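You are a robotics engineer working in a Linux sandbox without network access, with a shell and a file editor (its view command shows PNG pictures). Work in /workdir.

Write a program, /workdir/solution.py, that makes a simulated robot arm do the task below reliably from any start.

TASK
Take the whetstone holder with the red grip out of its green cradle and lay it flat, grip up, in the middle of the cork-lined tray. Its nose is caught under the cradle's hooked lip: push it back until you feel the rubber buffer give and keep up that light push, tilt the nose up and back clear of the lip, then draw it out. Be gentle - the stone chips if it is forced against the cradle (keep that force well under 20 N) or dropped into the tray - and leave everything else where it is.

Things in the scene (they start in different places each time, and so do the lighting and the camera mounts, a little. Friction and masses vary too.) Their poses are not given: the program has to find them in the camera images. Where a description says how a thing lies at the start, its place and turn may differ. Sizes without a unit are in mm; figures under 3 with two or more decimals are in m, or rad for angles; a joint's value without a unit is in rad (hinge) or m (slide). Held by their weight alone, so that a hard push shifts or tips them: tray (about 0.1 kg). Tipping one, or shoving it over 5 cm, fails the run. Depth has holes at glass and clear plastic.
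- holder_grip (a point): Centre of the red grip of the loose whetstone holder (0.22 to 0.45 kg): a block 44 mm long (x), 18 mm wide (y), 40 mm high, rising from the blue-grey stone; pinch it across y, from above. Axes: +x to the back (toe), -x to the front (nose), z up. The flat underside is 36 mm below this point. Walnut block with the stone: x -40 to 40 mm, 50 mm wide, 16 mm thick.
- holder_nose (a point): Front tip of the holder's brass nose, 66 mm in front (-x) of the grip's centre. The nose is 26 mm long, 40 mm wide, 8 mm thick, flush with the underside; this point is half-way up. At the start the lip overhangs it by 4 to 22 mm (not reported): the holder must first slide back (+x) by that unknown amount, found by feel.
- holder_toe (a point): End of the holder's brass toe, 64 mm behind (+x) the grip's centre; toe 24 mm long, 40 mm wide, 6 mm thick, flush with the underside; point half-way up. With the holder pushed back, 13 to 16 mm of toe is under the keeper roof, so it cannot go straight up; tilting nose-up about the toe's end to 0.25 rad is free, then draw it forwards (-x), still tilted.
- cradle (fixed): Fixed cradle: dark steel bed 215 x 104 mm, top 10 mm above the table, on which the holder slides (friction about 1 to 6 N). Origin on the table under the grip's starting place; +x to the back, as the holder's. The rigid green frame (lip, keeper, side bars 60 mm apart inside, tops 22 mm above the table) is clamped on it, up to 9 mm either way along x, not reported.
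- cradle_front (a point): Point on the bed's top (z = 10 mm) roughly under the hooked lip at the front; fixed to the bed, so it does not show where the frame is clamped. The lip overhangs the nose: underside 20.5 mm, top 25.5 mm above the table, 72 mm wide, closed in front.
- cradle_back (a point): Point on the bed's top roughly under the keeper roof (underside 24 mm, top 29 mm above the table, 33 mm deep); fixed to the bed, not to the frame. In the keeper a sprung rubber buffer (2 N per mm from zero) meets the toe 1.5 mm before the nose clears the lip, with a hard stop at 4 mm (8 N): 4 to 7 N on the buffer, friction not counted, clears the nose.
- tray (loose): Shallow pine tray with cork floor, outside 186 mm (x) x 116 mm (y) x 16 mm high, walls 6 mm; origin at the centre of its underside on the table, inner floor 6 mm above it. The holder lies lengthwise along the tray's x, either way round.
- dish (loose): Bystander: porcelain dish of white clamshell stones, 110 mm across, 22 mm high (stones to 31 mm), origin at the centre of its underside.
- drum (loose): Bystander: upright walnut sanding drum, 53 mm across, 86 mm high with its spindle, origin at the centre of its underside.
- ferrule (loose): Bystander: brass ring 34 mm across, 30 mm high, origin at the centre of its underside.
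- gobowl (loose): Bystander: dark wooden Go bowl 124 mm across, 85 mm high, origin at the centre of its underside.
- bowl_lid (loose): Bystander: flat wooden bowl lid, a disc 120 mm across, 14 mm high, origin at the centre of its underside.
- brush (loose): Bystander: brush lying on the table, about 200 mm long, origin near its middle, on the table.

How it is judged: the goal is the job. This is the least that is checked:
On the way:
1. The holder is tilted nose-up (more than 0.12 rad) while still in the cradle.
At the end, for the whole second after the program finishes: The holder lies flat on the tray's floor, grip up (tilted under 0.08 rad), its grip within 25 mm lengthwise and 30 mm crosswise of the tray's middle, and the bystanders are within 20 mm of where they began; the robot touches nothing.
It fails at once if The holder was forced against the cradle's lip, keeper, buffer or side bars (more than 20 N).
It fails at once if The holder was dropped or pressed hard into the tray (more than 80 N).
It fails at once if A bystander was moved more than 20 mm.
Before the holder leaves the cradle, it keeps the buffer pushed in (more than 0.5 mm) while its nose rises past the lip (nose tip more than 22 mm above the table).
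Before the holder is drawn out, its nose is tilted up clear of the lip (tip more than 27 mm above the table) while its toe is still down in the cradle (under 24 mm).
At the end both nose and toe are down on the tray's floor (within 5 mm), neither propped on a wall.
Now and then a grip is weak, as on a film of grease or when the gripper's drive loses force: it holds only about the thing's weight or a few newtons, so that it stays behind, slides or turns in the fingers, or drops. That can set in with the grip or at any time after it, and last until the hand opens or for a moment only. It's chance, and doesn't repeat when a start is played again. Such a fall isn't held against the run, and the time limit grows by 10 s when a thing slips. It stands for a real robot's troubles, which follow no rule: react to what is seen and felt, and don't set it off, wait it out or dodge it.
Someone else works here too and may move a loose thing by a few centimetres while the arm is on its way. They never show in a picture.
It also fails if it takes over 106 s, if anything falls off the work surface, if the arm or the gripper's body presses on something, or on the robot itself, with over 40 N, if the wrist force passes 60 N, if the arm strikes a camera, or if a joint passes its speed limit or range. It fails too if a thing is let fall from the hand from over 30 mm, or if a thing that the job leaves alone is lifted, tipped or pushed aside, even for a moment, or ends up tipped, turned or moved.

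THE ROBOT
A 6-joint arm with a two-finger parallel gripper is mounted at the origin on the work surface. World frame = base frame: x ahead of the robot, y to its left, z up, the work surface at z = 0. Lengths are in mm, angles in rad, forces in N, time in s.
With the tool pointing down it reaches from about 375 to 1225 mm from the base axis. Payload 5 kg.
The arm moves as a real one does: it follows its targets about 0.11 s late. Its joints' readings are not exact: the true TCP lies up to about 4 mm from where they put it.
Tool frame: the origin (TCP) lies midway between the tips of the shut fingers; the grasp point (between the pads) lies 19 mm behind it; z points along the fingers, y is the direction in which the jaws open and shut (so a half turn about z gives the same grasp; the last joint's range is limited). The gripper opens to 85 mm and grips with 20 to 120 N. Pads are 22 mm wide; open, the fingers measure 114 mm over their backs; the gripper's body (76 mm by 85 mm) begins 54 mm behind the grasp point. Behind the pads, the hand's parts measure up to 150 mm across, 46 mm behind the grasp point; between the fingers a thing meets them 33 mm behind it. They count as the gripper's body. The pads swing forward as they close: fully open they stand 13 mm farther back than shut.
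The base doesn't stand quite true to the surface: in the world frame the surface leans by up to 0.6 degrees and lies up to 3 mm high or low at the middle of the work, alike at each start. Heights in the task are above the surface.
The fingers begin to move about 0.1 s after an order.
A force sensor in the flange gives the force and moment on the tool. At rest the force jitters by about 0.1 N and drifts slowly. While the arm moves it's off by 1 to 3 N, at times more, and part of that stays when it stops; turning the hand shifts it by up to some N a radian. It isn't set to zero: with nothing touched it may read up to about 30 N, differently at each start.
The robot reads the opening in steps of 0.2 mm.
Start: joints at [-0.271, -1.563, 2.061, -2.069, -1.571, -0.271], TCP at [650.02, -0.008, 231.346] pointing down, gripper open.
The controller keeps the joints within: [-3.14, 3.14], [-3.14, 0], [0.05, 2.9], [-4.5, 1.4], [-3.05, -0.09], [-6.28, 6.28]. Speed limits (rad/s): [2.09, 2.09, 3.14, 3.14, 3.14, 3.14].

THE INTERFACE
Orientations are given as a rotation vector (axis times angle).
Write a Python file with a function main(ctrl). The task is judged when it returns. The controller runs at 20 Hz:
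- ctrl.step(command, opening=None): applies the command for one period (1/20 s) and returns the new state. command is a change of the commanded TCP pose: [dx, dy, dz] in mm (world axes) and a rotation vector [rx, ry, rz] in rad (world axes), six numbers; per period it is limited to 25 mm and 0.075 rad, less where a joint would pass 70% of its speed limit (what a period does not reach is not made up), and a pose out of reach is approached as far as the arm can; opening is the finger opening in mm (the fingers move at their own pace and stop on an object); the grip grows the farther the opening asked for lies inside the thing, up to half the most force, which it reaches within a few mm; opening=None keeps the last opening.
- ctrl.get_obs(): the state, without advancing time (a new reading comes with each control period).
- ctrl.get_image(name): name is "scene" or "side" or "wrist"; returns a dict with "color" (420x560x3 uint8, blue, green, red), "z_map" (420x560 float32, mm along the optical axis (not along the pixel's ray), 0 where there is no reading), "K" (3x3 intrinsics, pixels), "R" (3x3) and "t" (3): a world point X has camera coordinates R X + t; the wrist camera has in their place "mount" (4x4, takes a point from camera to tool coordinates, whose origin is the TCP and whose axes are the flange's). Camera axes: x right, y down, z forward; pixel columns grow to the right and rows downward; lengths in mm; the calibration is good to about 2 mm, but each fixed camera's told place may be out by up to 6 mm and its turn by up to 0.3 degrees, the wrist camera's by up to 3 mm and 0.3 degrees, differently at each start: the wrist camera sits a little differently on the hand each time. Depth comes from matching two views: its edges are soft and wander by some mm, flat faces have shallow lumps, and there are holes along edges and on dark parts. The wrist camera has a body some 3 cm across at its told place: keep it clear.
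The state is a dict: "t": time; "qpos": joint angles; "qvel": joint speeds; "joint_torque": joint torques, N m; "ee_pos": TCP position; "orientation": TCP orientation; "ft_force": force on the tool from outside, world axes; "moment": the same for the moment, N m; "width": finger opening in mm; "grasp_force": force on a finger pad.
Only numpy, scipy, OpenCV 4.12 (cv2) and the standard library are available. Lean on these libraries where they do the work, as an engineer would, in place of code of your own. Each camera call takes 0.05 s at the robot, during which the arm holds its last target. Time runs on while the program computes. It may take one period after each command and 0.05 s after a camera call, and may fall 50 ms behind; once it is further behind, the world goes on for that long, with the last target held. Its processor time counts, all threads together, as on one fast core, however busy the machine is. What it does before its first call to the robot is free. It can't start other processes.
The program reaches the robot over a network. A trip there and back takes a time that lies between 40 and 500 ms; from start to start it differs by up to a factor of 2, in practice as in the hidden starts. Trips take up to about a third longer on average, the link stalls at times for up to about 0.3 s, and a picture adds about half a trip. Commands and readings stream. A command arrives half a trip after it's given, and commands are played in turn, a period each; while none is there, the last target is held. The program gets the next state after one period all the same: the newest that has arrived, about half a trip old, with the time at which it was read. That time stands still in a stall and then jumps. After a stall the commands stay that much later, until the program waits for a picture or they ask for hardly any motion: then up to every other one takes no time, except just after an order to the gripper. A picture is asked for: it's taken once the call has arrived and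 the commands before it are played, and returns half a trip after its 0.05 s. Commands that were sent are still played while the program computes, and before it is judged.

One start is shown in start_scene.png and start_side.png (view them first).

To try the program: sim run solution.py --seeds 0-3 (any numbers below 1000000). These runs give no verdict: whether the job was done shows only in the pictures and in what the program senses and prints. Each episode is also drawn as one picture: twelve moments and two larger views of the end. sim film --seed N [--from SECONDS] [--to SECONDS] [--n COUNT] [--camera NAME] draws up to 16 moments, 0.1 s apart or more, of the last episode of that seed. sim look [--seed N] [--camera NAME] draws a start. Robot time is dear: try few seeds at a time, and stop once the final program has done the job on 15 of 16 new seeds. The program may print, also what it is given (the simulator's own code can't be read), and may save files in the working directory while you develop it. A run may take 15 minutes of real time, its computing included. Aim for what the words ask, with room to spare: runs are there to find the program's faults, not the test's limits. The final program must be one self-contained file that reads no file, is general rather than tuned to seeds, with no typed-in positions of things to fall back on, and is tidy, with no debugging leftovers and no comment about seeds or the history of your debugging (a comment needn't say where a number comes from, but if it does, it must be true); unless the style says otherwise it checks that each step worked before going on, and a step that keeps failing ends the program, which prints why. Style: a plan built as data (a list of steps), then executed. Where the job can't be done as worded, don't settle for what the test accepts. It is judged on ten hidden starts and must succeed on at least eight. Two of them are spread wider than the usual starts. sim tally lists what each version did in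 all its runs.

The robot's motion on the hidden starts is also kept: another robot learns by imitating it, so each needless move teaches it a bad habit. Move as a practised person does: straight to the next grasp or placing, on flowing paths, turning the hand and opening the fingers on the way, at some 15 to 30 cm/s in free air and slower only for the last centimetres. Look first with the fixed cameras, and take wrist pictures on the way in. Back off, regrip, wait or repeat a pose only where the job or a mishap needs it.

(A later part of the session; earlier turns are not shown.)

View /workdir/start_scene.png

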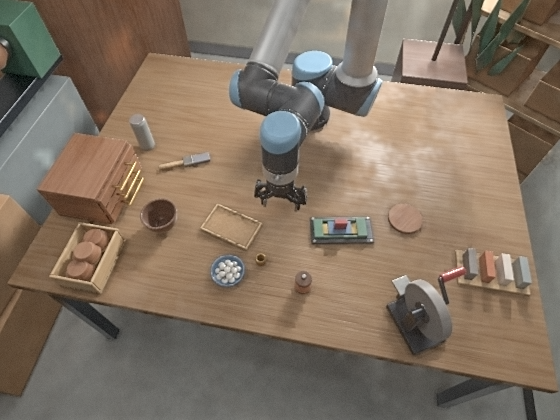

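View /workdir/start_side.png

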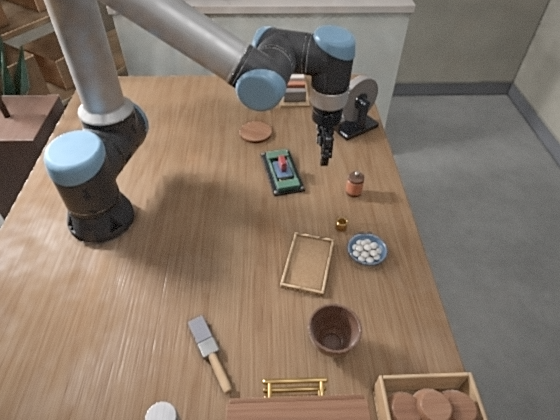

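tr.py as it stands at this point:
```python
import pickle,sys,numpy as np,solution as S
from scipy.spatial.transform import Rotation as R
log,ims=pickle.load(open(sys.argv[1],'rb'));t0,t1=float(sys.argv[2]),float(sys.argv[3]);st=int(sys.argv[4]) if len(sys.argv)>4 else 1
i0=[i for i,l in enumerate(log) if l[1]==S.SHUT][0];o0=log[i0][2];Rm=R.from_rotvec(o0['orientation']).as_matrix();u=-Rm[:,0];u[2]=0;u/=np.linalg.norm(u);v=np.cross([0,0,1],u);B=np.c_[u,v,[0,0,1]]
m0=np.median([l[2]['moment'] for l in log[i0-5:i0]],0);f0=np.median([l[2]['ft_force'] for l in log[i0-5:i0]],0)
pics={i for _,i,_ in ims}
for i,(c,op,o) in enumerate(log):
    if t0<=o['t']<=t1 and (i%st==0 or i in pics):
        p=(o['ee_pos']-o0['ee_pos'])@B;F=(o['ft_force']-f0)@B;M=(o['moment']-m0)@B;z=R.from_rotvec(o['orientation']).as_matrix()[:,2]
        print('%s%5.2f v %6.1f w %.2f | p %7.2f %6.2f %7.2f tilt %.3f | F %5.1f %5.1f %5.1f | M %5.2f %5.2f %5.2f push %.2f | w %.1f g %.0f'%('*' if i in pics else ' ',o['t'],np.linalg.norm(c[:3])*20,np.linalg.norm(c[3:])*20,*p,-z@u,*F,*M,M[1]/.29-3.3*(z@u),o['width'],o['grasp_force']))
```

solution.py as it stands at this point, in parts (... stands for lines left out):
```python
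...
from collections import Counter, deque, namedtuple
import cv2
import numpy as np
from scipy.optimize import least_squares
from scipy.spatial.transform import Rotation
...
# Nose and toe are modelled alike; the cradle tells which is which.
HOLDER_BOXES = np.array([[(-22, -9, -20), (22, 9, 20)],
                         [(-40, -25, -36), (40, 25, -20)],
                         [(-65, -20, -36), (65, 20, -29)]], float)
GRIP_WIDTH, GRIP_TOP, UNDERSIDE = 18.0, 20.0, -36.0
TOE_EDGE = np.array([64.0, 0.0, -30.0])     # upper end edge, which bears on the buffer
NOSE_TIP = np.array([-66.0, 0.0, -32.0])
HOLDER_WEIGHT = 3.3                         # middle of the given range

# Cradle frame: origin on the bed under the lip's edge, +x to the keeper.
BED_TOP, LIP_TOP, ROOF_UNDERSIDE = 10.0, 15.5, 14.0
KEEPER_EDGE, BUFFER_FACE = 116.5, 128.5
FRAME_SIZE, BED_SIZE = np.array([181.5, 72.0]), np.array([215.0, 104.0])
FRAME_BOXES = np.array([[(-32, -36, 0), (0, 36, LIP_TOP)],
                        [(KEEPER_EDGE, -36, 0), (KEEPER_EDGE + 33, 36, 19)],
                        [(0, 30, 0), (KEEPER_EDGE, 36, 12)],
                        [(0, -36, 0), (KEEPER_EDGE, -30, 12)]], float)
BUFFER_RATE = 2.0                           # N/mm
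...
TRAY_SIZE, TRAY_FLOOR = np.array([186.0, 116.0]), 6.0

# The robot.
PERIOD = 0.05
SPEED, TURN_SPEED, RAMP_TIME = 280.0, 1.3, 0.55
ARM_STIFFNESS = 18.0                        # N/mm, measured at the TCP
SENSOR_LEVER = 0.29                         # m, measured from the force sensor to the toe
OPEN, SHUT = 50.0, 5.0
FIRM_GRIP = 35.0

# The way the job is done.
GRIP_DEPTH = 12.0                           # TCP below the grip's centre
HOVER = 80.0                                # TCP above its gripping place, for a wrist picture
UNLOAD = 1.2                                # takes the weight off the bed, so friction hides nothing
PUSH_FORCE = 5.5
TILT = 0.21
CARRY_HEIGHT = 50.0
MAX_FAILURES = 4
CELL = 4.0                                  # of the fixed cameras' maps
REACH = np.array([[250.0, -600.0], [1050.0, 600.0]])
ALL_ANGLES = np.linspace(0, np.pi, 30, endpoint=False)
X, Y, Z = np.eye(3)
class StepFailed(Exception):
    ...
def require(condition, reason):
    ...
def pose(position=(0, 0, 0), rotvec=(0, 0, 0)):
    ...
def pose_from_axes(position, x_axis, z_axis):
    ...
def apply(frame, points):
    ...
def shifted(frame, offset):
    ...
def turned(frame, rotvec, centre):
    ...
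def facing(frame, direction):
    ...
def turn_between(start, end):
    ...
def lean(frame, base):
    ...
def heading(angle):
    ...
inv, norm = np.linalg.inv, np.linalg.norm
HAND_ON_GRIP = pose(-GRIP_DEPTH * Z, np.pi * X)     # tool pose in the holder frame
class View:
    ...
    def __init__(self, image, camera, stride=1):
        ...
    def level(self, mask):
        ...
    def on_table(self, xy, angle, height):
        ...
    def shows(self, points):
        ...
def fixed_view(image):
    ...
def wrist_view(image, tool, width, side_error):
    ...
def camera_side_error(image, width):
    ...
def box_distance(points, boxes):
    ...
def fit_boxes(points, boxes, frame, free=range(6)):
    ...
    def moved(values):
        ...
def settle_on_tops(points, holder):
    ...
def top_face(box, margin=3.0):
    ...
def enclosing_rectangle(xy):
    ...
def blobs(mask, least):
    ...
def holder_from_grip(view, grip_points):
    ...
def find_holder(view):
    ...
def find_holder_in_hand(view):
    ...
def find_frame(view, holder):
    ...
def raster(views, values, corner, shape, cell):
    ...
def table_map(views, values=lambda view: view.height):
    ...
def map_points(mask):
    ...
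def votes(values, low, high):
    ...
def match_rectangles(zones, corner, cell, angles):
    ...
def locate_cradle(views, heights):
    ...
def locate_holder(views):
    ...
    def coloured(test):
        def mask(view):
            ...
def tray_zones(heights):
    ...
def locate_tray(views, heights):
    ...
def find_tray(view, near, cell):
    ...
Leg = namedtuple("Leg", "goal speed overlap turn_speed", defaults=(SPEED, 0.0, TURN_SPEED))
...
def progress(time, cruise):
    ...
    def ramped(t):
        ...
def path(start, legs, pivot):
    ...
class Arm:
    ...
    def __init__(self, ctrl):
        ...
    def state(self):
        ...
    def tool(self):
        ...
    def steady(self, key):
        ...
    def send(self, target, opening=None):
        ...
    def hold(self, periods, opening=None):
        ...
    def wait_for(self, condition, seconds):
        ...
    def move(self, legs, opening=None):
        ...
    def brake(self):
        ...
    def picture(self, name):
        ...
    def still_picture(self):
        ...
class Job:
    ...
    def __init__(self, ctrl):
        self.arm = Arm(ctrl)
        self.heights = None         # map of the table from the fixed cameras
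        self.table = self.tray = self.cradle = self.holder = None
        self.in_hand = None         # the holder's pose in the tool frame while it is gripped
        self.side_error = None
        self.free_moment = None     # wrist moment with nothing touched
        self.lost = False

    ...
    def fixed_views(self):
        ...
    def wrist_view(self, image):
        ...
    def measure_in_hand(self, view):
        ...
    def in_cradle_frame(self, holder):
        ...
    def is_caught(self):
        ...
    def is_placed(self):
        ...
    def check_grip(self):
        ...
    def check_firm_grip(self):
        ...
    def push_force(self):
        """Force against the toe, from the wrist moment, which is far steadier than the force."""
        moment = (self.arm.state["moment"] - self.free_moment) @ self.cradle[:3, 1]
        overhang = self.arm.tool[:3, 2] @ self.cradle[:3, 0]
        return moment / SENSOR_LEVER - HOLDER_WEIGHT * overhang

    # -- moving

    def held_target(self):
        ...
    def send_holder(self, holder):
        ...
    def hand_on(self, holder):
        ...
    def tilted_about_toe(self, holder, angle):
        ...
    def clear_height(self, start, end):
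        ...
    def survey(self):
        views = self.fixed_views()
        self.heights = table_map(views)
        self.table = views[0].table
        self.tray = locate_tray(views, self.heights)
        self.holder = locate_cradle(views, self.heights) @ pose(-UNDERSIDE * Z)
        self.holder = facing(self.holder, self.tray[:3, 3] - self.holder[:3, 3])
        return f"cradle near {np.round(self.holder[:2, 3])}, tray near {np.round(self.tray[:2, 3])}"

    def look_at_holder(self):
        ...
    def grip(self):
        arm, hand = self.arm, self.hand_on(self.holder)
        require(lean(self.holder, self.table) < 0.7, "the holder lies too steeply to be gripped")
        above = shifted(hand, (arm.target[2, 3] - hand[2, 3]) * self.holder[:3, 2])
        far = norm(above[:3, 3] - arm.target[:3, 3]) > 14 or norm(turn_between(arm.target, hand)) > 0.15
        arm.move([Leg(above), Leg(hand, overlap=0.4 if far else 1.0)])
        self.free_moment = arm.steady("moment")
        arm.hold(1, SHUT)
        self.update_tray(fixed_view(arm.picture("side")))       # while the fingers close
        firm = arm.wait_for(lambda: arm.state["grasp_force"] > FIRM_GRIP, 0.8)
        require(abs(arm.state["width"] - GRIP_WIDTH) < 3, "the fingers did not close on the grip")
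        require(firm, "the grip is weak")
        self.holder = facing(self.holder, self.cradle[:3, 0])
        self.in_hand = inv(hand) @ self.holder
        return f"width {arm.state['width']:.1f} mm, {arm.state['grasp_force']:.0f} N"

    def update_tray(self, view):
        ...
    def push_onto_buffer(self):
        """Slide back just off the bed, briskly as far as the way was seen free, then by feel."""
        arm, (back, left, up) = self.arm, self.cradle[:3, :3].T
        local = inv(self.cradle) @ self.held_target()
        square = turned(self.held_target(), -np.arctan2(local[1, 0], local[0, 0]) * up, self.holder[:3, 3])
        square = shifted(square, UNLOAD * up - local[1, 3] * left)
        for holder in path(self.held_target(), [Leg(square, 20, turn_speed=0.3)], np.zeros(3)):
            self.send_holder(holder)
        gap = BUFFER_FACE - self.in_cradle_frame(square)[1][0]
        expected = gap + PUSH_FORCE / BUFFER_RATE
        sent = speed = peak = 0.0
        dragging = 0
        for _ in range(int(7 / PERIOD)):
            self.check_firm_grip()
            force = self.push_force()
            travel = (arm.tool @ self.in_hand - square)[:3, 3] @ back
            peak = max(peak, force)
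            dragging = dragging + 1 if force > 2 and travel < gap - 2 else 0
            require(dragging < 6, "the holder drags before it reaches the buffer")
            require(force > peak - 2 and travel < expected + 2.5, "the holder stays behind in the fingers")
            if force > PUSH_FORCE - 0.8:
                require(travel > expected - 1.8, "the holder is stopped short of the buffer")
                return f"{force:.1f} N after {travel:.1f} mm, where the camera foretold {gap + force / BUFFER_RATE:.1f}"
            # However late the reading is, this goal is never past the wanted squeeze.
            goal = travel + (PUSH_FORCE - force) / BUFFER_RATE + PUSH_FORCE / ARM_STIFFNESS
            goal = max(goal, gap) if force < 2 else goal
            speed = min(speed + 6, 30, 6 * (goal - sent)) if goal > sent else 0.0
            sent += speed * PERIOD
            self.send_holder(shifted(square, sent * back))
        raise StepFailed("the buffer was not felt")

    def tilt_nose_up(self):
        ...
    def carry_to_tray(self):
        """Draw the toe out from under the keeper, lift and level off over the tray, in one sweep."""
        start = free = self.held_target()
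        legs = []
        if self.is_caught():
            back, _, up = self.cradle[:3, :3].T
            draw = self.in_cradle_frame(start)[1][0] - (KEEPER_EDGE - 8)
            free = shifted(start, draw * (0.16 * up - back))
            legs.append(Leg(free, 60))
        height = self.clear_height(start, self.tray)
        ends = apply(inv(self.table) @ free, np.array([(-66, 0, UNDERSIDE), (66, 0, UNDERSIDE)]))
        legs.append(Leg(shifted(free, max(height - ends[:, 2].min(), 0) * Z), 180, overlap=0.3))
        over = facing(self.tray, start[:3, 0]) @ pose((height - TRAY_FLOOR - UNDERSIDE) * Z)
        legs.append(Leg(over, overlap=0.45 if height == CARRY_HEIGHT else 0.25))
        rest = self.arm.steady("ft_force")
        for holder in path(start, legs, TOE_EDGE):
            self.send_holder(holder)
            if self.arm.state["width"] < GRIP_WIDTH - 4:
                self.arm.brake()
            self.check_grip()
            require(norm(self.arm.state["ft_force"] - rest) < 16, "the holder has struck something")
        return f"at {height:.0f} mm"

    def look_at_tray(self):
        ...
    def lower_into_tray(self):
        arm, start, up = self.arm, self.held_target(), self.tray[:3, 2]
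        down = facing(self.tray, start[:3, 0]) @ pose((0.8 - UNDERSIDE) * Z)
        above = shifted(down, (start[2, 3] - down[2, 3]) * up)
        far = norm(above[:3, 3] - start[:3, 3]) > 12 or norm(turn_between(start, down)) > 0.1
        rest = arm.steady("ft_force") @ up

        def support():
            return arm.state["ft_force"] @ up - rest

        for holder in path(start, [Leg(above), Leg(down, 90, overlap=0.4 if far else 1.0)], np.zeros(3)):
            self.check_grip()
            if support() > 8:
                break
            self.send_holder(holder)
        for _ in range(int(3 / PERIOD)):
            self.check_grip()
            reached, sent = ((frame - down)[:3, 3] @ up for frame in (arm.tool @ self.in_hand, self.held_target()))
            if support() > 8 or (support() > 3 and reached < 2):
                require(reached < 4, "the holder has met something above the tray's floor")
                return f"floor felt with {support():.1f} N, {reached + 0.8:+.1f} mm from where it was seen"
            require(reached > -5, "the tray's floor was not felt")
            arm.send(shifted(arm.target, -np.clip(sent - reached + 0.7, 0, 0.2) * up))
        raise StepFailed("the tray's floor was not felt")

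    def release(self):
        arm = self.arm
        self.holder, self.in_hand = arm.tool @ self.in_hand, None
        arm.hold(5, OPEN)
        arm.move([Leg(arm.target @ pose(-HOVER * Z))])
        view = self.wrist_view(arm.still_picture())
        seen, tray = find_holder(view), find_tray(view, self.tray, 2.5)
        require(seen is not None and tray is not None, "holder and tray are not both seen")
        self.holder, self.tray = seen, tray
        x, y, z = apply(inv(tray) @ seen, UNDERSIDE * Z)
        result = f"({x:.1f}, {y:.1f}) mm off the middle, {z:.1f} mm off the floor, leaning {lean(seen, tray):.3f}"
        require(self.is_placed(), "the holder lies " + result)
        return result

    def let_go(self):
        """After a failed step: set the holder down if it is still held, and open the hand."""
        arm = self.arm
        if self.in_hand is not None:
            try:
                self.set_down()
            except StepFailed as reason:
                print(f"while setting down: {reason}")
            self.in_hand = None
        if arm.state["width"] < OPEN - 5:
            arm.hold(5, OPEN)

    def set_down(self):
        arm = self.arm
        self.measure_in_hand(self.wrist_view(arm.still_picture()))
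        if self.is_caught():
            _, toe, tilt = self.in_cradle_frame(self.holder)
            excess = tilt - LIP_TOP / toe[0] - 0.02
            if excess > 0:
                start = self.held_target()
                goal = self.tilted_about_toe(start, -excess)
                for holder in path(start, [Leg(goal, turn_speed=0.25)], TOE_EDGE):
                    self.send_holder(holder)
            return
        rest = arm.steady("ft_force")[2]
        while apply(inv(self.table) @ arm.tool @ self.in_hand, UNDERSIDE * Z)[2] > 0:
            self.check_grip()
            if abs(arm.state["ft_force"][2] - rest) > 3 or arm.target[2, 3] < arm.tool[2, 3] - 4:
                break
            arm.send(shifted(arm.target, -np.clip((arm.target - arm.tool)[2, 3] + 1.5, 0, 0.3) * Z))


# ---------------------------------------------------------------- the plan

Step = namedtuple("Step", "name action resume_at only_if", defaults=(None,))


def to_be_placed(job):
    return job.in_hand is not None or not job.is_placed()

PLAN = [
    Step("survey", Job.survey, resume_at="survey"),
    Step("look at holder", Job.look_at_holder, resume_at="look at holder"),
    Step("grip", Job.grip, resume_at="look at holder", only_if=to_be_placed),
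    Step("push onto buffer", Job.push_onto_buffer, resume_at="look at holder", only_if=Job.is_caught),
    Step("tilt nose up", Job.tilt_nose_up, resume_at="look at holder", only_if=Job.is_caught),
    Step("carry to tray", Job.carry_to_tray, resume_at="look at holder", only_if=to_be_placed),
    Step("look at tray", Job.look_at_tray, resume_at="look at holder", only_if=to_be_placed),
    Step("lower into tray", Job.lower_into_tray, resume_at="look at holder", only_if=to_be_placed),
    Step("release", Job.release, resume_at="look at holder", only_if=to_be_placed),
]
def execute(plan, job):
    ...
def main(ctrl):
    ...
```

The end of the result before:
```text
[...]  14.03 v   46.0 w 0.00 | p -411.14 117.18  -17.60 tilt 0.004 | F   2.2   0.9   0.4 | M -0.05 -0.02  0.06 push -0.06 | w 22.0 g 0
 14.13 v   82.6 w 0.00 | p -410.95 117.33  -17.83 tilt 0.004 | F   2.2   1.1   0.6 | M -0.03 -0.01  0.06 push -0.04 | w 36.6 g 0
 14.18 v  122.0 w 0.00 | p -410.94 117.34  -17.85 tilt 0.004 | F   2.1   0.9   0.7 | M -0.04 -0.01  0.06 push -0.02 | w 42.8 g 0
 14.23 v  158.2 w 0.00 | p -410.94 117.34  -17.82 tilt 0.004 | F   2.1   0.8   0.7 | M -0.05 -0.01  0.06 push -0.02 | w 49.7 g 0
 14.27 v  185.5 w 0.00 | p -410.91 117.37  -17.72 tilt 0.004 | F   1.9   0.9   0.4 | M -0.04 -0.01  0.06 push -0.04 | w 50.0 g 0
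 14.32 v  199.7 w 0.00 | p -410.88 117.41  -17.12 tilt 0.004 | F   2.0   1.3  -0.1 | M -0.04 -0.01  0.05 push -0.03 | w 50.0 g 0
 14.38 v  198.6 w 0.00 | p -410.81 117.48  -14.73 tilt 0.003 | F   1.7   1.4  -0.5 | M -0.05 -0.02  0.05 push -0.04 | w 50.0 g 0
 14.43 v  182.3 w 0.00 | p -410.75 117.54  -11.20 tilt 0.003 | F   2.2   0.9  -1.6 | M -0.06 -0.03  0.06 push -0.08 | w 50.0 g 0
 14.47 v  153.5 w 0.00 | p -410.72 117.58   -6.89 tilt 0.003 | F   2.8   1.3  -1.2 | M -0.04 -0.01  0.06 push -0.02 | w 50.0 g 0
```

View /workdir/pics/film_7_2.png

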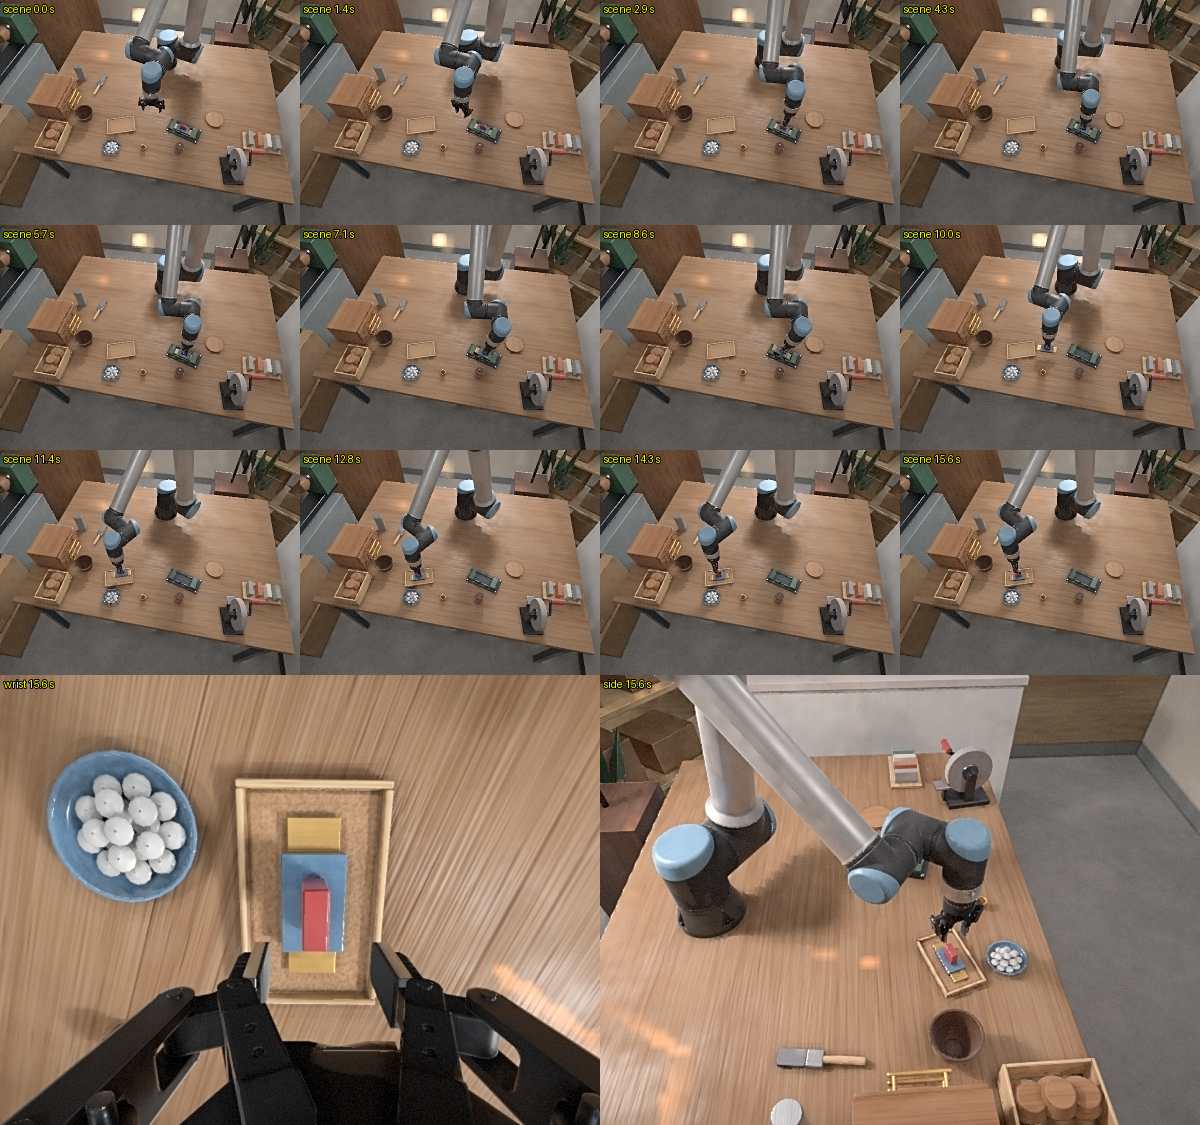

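```bash
cd /workdir; python3 tr.py data/r_4924.pkl 7.6 8.9 2; python3 - <<'E'
s=open('solution.py').read()
def rep(a,b):
    global s
    assert s.count(a)==1,a
    s=s.replace(a,b)
rep("HOLDER_WEIGHT = 3.3                         # middle of the given range\n","")
rep("OPEN, SHUT","HANGING_MOMENT = 3.4                        # N m per rad of tilt, measured: weight of hand and holder\nOPEN, SHUT")
rep('''        moment = (self.arm.state["moment"] - self.free_moment) @ self.cradle[:3, 1]
        overhang = self.arm.tool[:3, 2] @ self.cradle[:3, 0]
        return moment / SENSOR_LEVER - HOLDER_WEIGHT * overhang
''','''        moment = (self.arm.state["moment"] - self.free_moment) @ self.cradle[:3, 1]
        tilt = (self.free_axis - self.arm.tool[:3, 2]) @ self.cradle[:3, 0]
        return (moment + HANGING_MOMENT * tilt) / SENSOR_LEVER

    def upward_force(self):
        return self.arm.state["ft_force"][2] - self.free_force[2]
''')
rep("        self.free_moment = None     # wrist moment with nothing touched\n","        self.free_force = self.free_moment = self.free_axis = None      # of the empty hand\n")
rep('''        self.free_moment = arm.steady("moment")
''','''        self.free_force, self.free_moment = arm.steady("ft_force"), arm.steady("moment")
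        self.free_axis = hand[:3, 2]
''')
rep("goal = max(goal, gap) if force < 2 else goal","goal = max(goal, gap + 1.5) if force < 3 else goal")
rep("speed = min(speed + 6, 30, 6 * (goal - sent))","speed = min(speed + 8, 35, 7 * (goal - sent))")
rep("(KEEPER_EDGE - 8)","(KEEPER_EDGE - 14)")
rep("Leg(free, 60)","Leg(free, 90)")
rep("pose((0.8 - UNDERSIDE) * Z)","pose(-UNDERSIDE * Z)")
rep("{reached + 0.8:+.1f}","{reached:+.1f}")
rep("np.clip(sent - reached + 0.7, 0, 0.2)","np.clip(sent - reached + 0.45, 0, 0.15)")
rep('''            if support() > 8 or (support() > 3 and reached < 2):''','''            if support() > 8 or (support() > 2.5 and reached < 1):''')
rep('''int(3 / PERIOD)''','int(4 / PERIOD)')
rep('''        arm.hold(5, OPEN)
        arm.move([Leg(arm.target @''','''        arm.hold(3, OPEN)
        arm.move([Leg(arm.target @''')
a=s.index('    def let_go(');b=s.index('# ---------------------------------------------------------------- the plan')
s=s[:a]+'''    def let_go(self):
        """After a failed step: set the holder down if it is still held, and open the hand."""
        if self.in_hand is not None:
            self.holder = self.held_target()
            try:
                self.measure_in_hand(self.wrist_view(self.arm.still_picture()))
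            except StepFailed as reason:
                print(f"setting down by feel alone: {reason}")
            if self.is_caught():
                self.lower_nose()
            else:
                self.lower_by_feel()
            self.in_hand = None
        if self.arm.state["width"] < OPEN - 5:
            self.arm.hold(5, OPEN)

    def lower_nose(self):
        """Bring a raised nose down to just above the lip."""
        _, toe, tilt = self.in_cradle_frame(self.holder)
        excess = tilt - LIP_TOP / toe[0] - 0.02
        if excess > 0:
            start = self.held_target()
            for holder in path(start, [Leg(self.tilted_about_toe(start, -excess), turn_speed=0.25)], TOE_EDGE):
                self.send_holder(holder)

    def lower_by_feel(self):
        arm = self.arm
        for _ in range(int(20 / PERIOD)):
            height = apply(inv(self.table) @ arm.tool @ self.in_hand, UNDERSIDE * Z)[2]
            if height < 0 or self.upward_force() > 3 or arm.state["width"] < GRIP_WIDTH - 4:
                break
            arm.send(shifted(arm.target, -np.clip((arm.target - arm.tool)[2, 3] + 1.5, 0, 0.3) * Z))


'''+s[b:]
open('solution.py','w').write(s)
E
cat solution.py rec.py > dev.py; sim run dev.py --seeds 3-8
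```

```text
* 7.70 v    0.5 w 0.00 | p   16.01   0.37   11.04 tilt 0.206 | F  -4.5  -0.9  -5.1 | M -0.35  0.92  0.02 push 3.84 | w 17.1 g 59
  7.73 v    3.3 w 0.00 | p   16.01   0.37   11.04 tilt 0.207 | F  -4.7  -1.0  -5.1 | M -0.34  0.91  0.03 push 3.84 | w 17.1 g 59
  7.85 v   16.0 w 0.00 | p   16.00   0.37   11.05 tilt 0.207 | F  -4.6  -0.9  -5.2 | M -0.34  0.90  0.03 push 3.78 | w 17.1 g 59
  7.95 v   32.7 w 0.00 | p   15.75   0.34   11.08 tilt 0.207 | F  -4.3  -1.0  -5.4 | M -0.40  0.76  0.04 push 3.32 | w 17.1 g 59
  8.03 v   46.0 w 0.00 | p   15.13   0.36   11.19 tilt 0.206 | F  -3.0  -1.0  -4.8 | M -0.26  0.44  0.02 push 2.18 | w 17.1 g 59
  8.15 v   49.8 w 0.00 | p   12.50   0.34   11.74 tilt 0.206 | F   0.6  -0.3  -2.8 | M -0.01 -0.64 -0.00 push -1.51 | w 17.1 g 59
  8.24 v   42.6 w 0.00 | p    9.04   0.31   12.38 tilt 0.206 | F   1.1   0.3  -3.3 | M -0.03 -0.61 -0.01 push -1.44 | w 17.1 g 59
  8.34 v   28.0 w 0.00 | p    4.41   0.33   13.11 tilt 0.206 | F   0.8  -0.0  -3.0 | M -0.02 -0.57  0.00 push -1.30 | w 17.1 g 59
  8.44 v   40.9 w 0.00 | p   -0.09   0.36   13.82 tilt 0.206 | F   0.4  -1.3  -3.3 | M -0.01 -0.55 -0.01 push -1.23 | w 17.1 g 59
  8.55 v   86.1 w 0.00 | p   -3.77   0.42   14.65 tilt 0.206 | F   0.5  -0.2  -3.8 | M -0.03 -0.56  0.00 push -1.24 | w 17.1 g 59
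  8.65 v  106.9 w 0.00 | p   -5.66   0.53   17.25 tilt 0.206 | F   0.2  -0.6  -3.8 | M -0.01 -0.58 -0.00 push -1.31 | w 17.1 g 59
  8.75 v   83.2 w 0.02 | p   -6.30   0.57   23.74 tilt 0.206 | F   0.3  -0.8  -4.6 | M  0.01 -0.56 -0.00 push -1.25 | w 17.1 g 59
  8.86 v   72.2 w 0.11 | p   -6.37   0.44   33.52 tilt 0.206 | F   0.2   0.2  -3.4 | M  0.00 -0.60 -0.00 push -1.38 | w 17.1 g 59
seed 3: ran (14.92 s, 0.25 s of it while the program computed)
  peaks (forces smoothed over 0.04 s; joint_speed as a share of its limit): {'wrist_N': 11.41, 'joint_speed': 0.52}; upsets: ['tray was moved 25 mm at 9.4 s']
  printed:
    rec 58784
      0.4 s  survey: cradle near [448. 214.], tray near [ 548. -225.]
      2.6 s  look at holder: in the cradle, nose 18.2 mm past the lip's edge, tilt 0.002
      3.9 s  grip: width 17.1 mm, 59 N
      5.6 s  push onto buffer: 4.7 N after 18.4 mm, where the camera foretold 19.0
      7.2 s  tilt nose up: tilt 0.206, nose 42.8 and toe 18.1 mm high, push 4.7 to 5.4 N, slip 0.2 mm and 0.004 rad
     10.4 s  carry to tray: at 51 mm
     10.8 s  look at tray: 20 mm from where expected; slip 0.0 mm and 0.003 rad
     12.2 s  lower into tray: floor felt with 4.8 N, +0.4 mm from where it was seen
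     13.5 s  release: (0.0, -0.1) mm off the middle, 0.2 mm off the floor, leaning 0.001
    Done: the holder lies in the tray.
seed 4: ran (16.12 s, 0.23 s of it while the program computed)
  peaks (forces smoothed over 0.04 s; joint_speed as a share of its limit): {'wrist_N': 6.66, 'joint_speed': 0.45}
  printed:
    rec 147857
      0.5 s  survey: cradle near [538. 126.], tray near [ 657. -197.]
      3.2 s  look at holder: in the cradle, nose 19.9 mm past the lip's edge, tilt -0.001
      4.8 s  grip: width 17.3 mm, 59 N
      6.8 s  push onto buffer: 4.8 N after 20.9 mm, where the camera foretold 20.8
      8.5 s  tilt nose up: tilt 0.212, nose 42.6 and toe 17.3 mm high, push 4.8 to 5.7 N, slip 0.5 mm and 0.002 rad
     11.3 s  carry to tray: at 59 mm
     11.8 s  look at tray: 8 mm from where expected; slip 0.0 mm and 0.004 rad
     13.2 s  lower into tray: floor felt with 2.5 N, -0.1 mm from where it was seen
     14.7 s  release: (-0.0, -0.3) mm off the middle, 0.0 mm off the floor, leaning 0.001
    Done: the holder lies in the tray.
seed 5: ran (14.36 s, 0.26 s of it while the program computed)
  peaks (forces smoothed over 0.04 s; joint_speed as a share of its limit): {'wrist_N': 7.4, 'joint_speed': 0.48}
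  printed:
    rec 27110
      0.5 s  survey: cradle near [660. 152.], tray near [542. -87.]
      2.7 s  look at holder: in the cradle, nose 5.6 mm past the lip's edge, tilt -0.000
      4.1 s  grip: width 17.3 mm, 58 N
      5.4 s  push onto buffer: 4.8 N after 5.9 mm, where the camera foretold 6.5
      7.1 s  tilt nose up: tilt 0.207, nose 42.6 and toe 17.8 mm high, push 4.8 to 5.7 N, slip 0.2 mm and 0.003 rad
      9.6 s  carry to tray: at 60 mm
     10.1 s  look at tray: 13 mm from where expected; slip 0.0 mm and 0.001 rad
     11.6 s  lower into tray: floor felt with 6.1 N, +0.1 mm from where it was seen
     12.9 s  release: (-2.8, 0.2) mm off the middle, 0.2 mm off the floor, leaning 0.003
    Done: the holder lies in the tray.
seed 6: ran (15.53 s, 0.16 s of it while the program computed)
  peaks (forces smoothed over 0.04 s; joint_speed as a share of its limit): {'wrist_N': 8.48, 'joint_speed': 0.5}
  printed:
    rec 63271
      0.4 s  survey: cradle near [623. 249.], tray near [ 510. -112.]
      3.0 s  look at holder: in the cradle, nose 17.1 mm past the lip's edge, tilt -0.000
      4.3 s  grip: width 17.1 mm, 51 N
      6.3 s  push onto buffer: 4.8 N after 17.3 mm, where the camera foretold 18.1
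      8.0 s  tilt nose up: tilt 0.223, nose 43.1 and toe 16.2 mm high, push 3.9 to 5.2 N, slip 0.9 mm and 0.013 rad
     10.8 s  carry to tray: at 50 mm
     11.2 s  look at tray: 10 mm from where expected; slip 0.0 mm and 0.000 rad
     12.7 s  lower into tray: floor felt with 2.8 N, -0.3 mm from where it was seen
     14.2 s  release: (-0.3, -0.3) mm off the middle, -0.1 mm off the floor, leaning 0.003
    Done: the holder lies in the tray.
seed 7: ran (15.92 s, 0.3 s of it while the program computed)
  peaks (forces smoothed over 0.04 s; joint_speed as a share of its limit): {'wrist_N': 6.47, 'joint_speed': 0.47}
  printed:
    rec 34833
      0.4 s  survey: cradle near [528. 160.], tray near [ 590. -249.]
      3.1 s  look at holder: in the cradle, nose 19.0 mm past the lip's edge, tilt 0.000
      4.8 s  grip: width 17.1 mm, 59 N
      6.6 s  push onto buffer: 4.7 N after 19.4 mm, where the camera foretold 19.9
      8.2 s  tilt nose up: tilt 0.210, nose 42.7 and toe 17.6 mm high, push 4.4 to 5.2 N, slip 0.4 mm and 0.000 rad
     11.2 s  carry to tray: at 50 mm
     11.9 s  look at tray: 10 mm from where expected; slip 0.0 mm and 0.003 rad
     13.1 s  lower into tray: floor felt with 7.5 N, +0.1 mm from where it was seen
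     14.5 s  release: (0.3, 0.5) mm off the middle, 0.1 mm off the floor, leaning 0.000
    Done: the holder lies in the tray.
seed 8: ran (15.48 s, 0.23 s of it while the program computed)
  peaks (forces smoothed over 0.04 s; joint_speed as a share of its limit): {'wrist_N': 9.23, 'joint_speed': 0.54}; upsets: ['tray was moved 16 mm at 9.9 s']
  printed:
    rec 3175
      0.4 s  survey: cradle near [541. 252.], tray near [ 527. -299.]
      2.7 s  look at holder: in the cradle, nose 6.4 mm past the lip's edge, tilt 0.001
      4.0 s  grip: width 17.1 mm, 58 N
      5.5 s  push onto buffer: 4.8 N after 7.0 mm, where the camera foretold 7.4
      7.1 s  tilt nose up: tilt 0.211, nose 42.2 and toe 16.9 mm high, push 4.6 to 5.3 N, slip 0.6 mm and 0.001 rad
     10.6 s  carry to tray: at 50 mm
     11.0 s  look at tray: 17 mm from where expected; slip 0.1 mm and 0.002 rad
     12.8 s  lower into tray: floor felt with 4.0 N, -0.3 mm from where it was seen
     14.1 s  release: (-0.3, 1.6) mm off the middle, 0.0 mm off the floor, leaning 0.003
    Done: the holder lies in the tray.
seed 3 drawn, picture: /workdir/pics/film_13_3.png
seed 4 drawn, picture: /workdir/pics/film_13_4.png
seed 5 drawn, picture: /workdir/pics/film_13_5.png
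seed 6 drawn, picture: /workdir/pics/film_13_6.png
seed 7 drawn, picture: /workdir/pics/film_13_7.png
seed 8 drawn, picture: /workdir/pics/film_13_8.png
6 run
```

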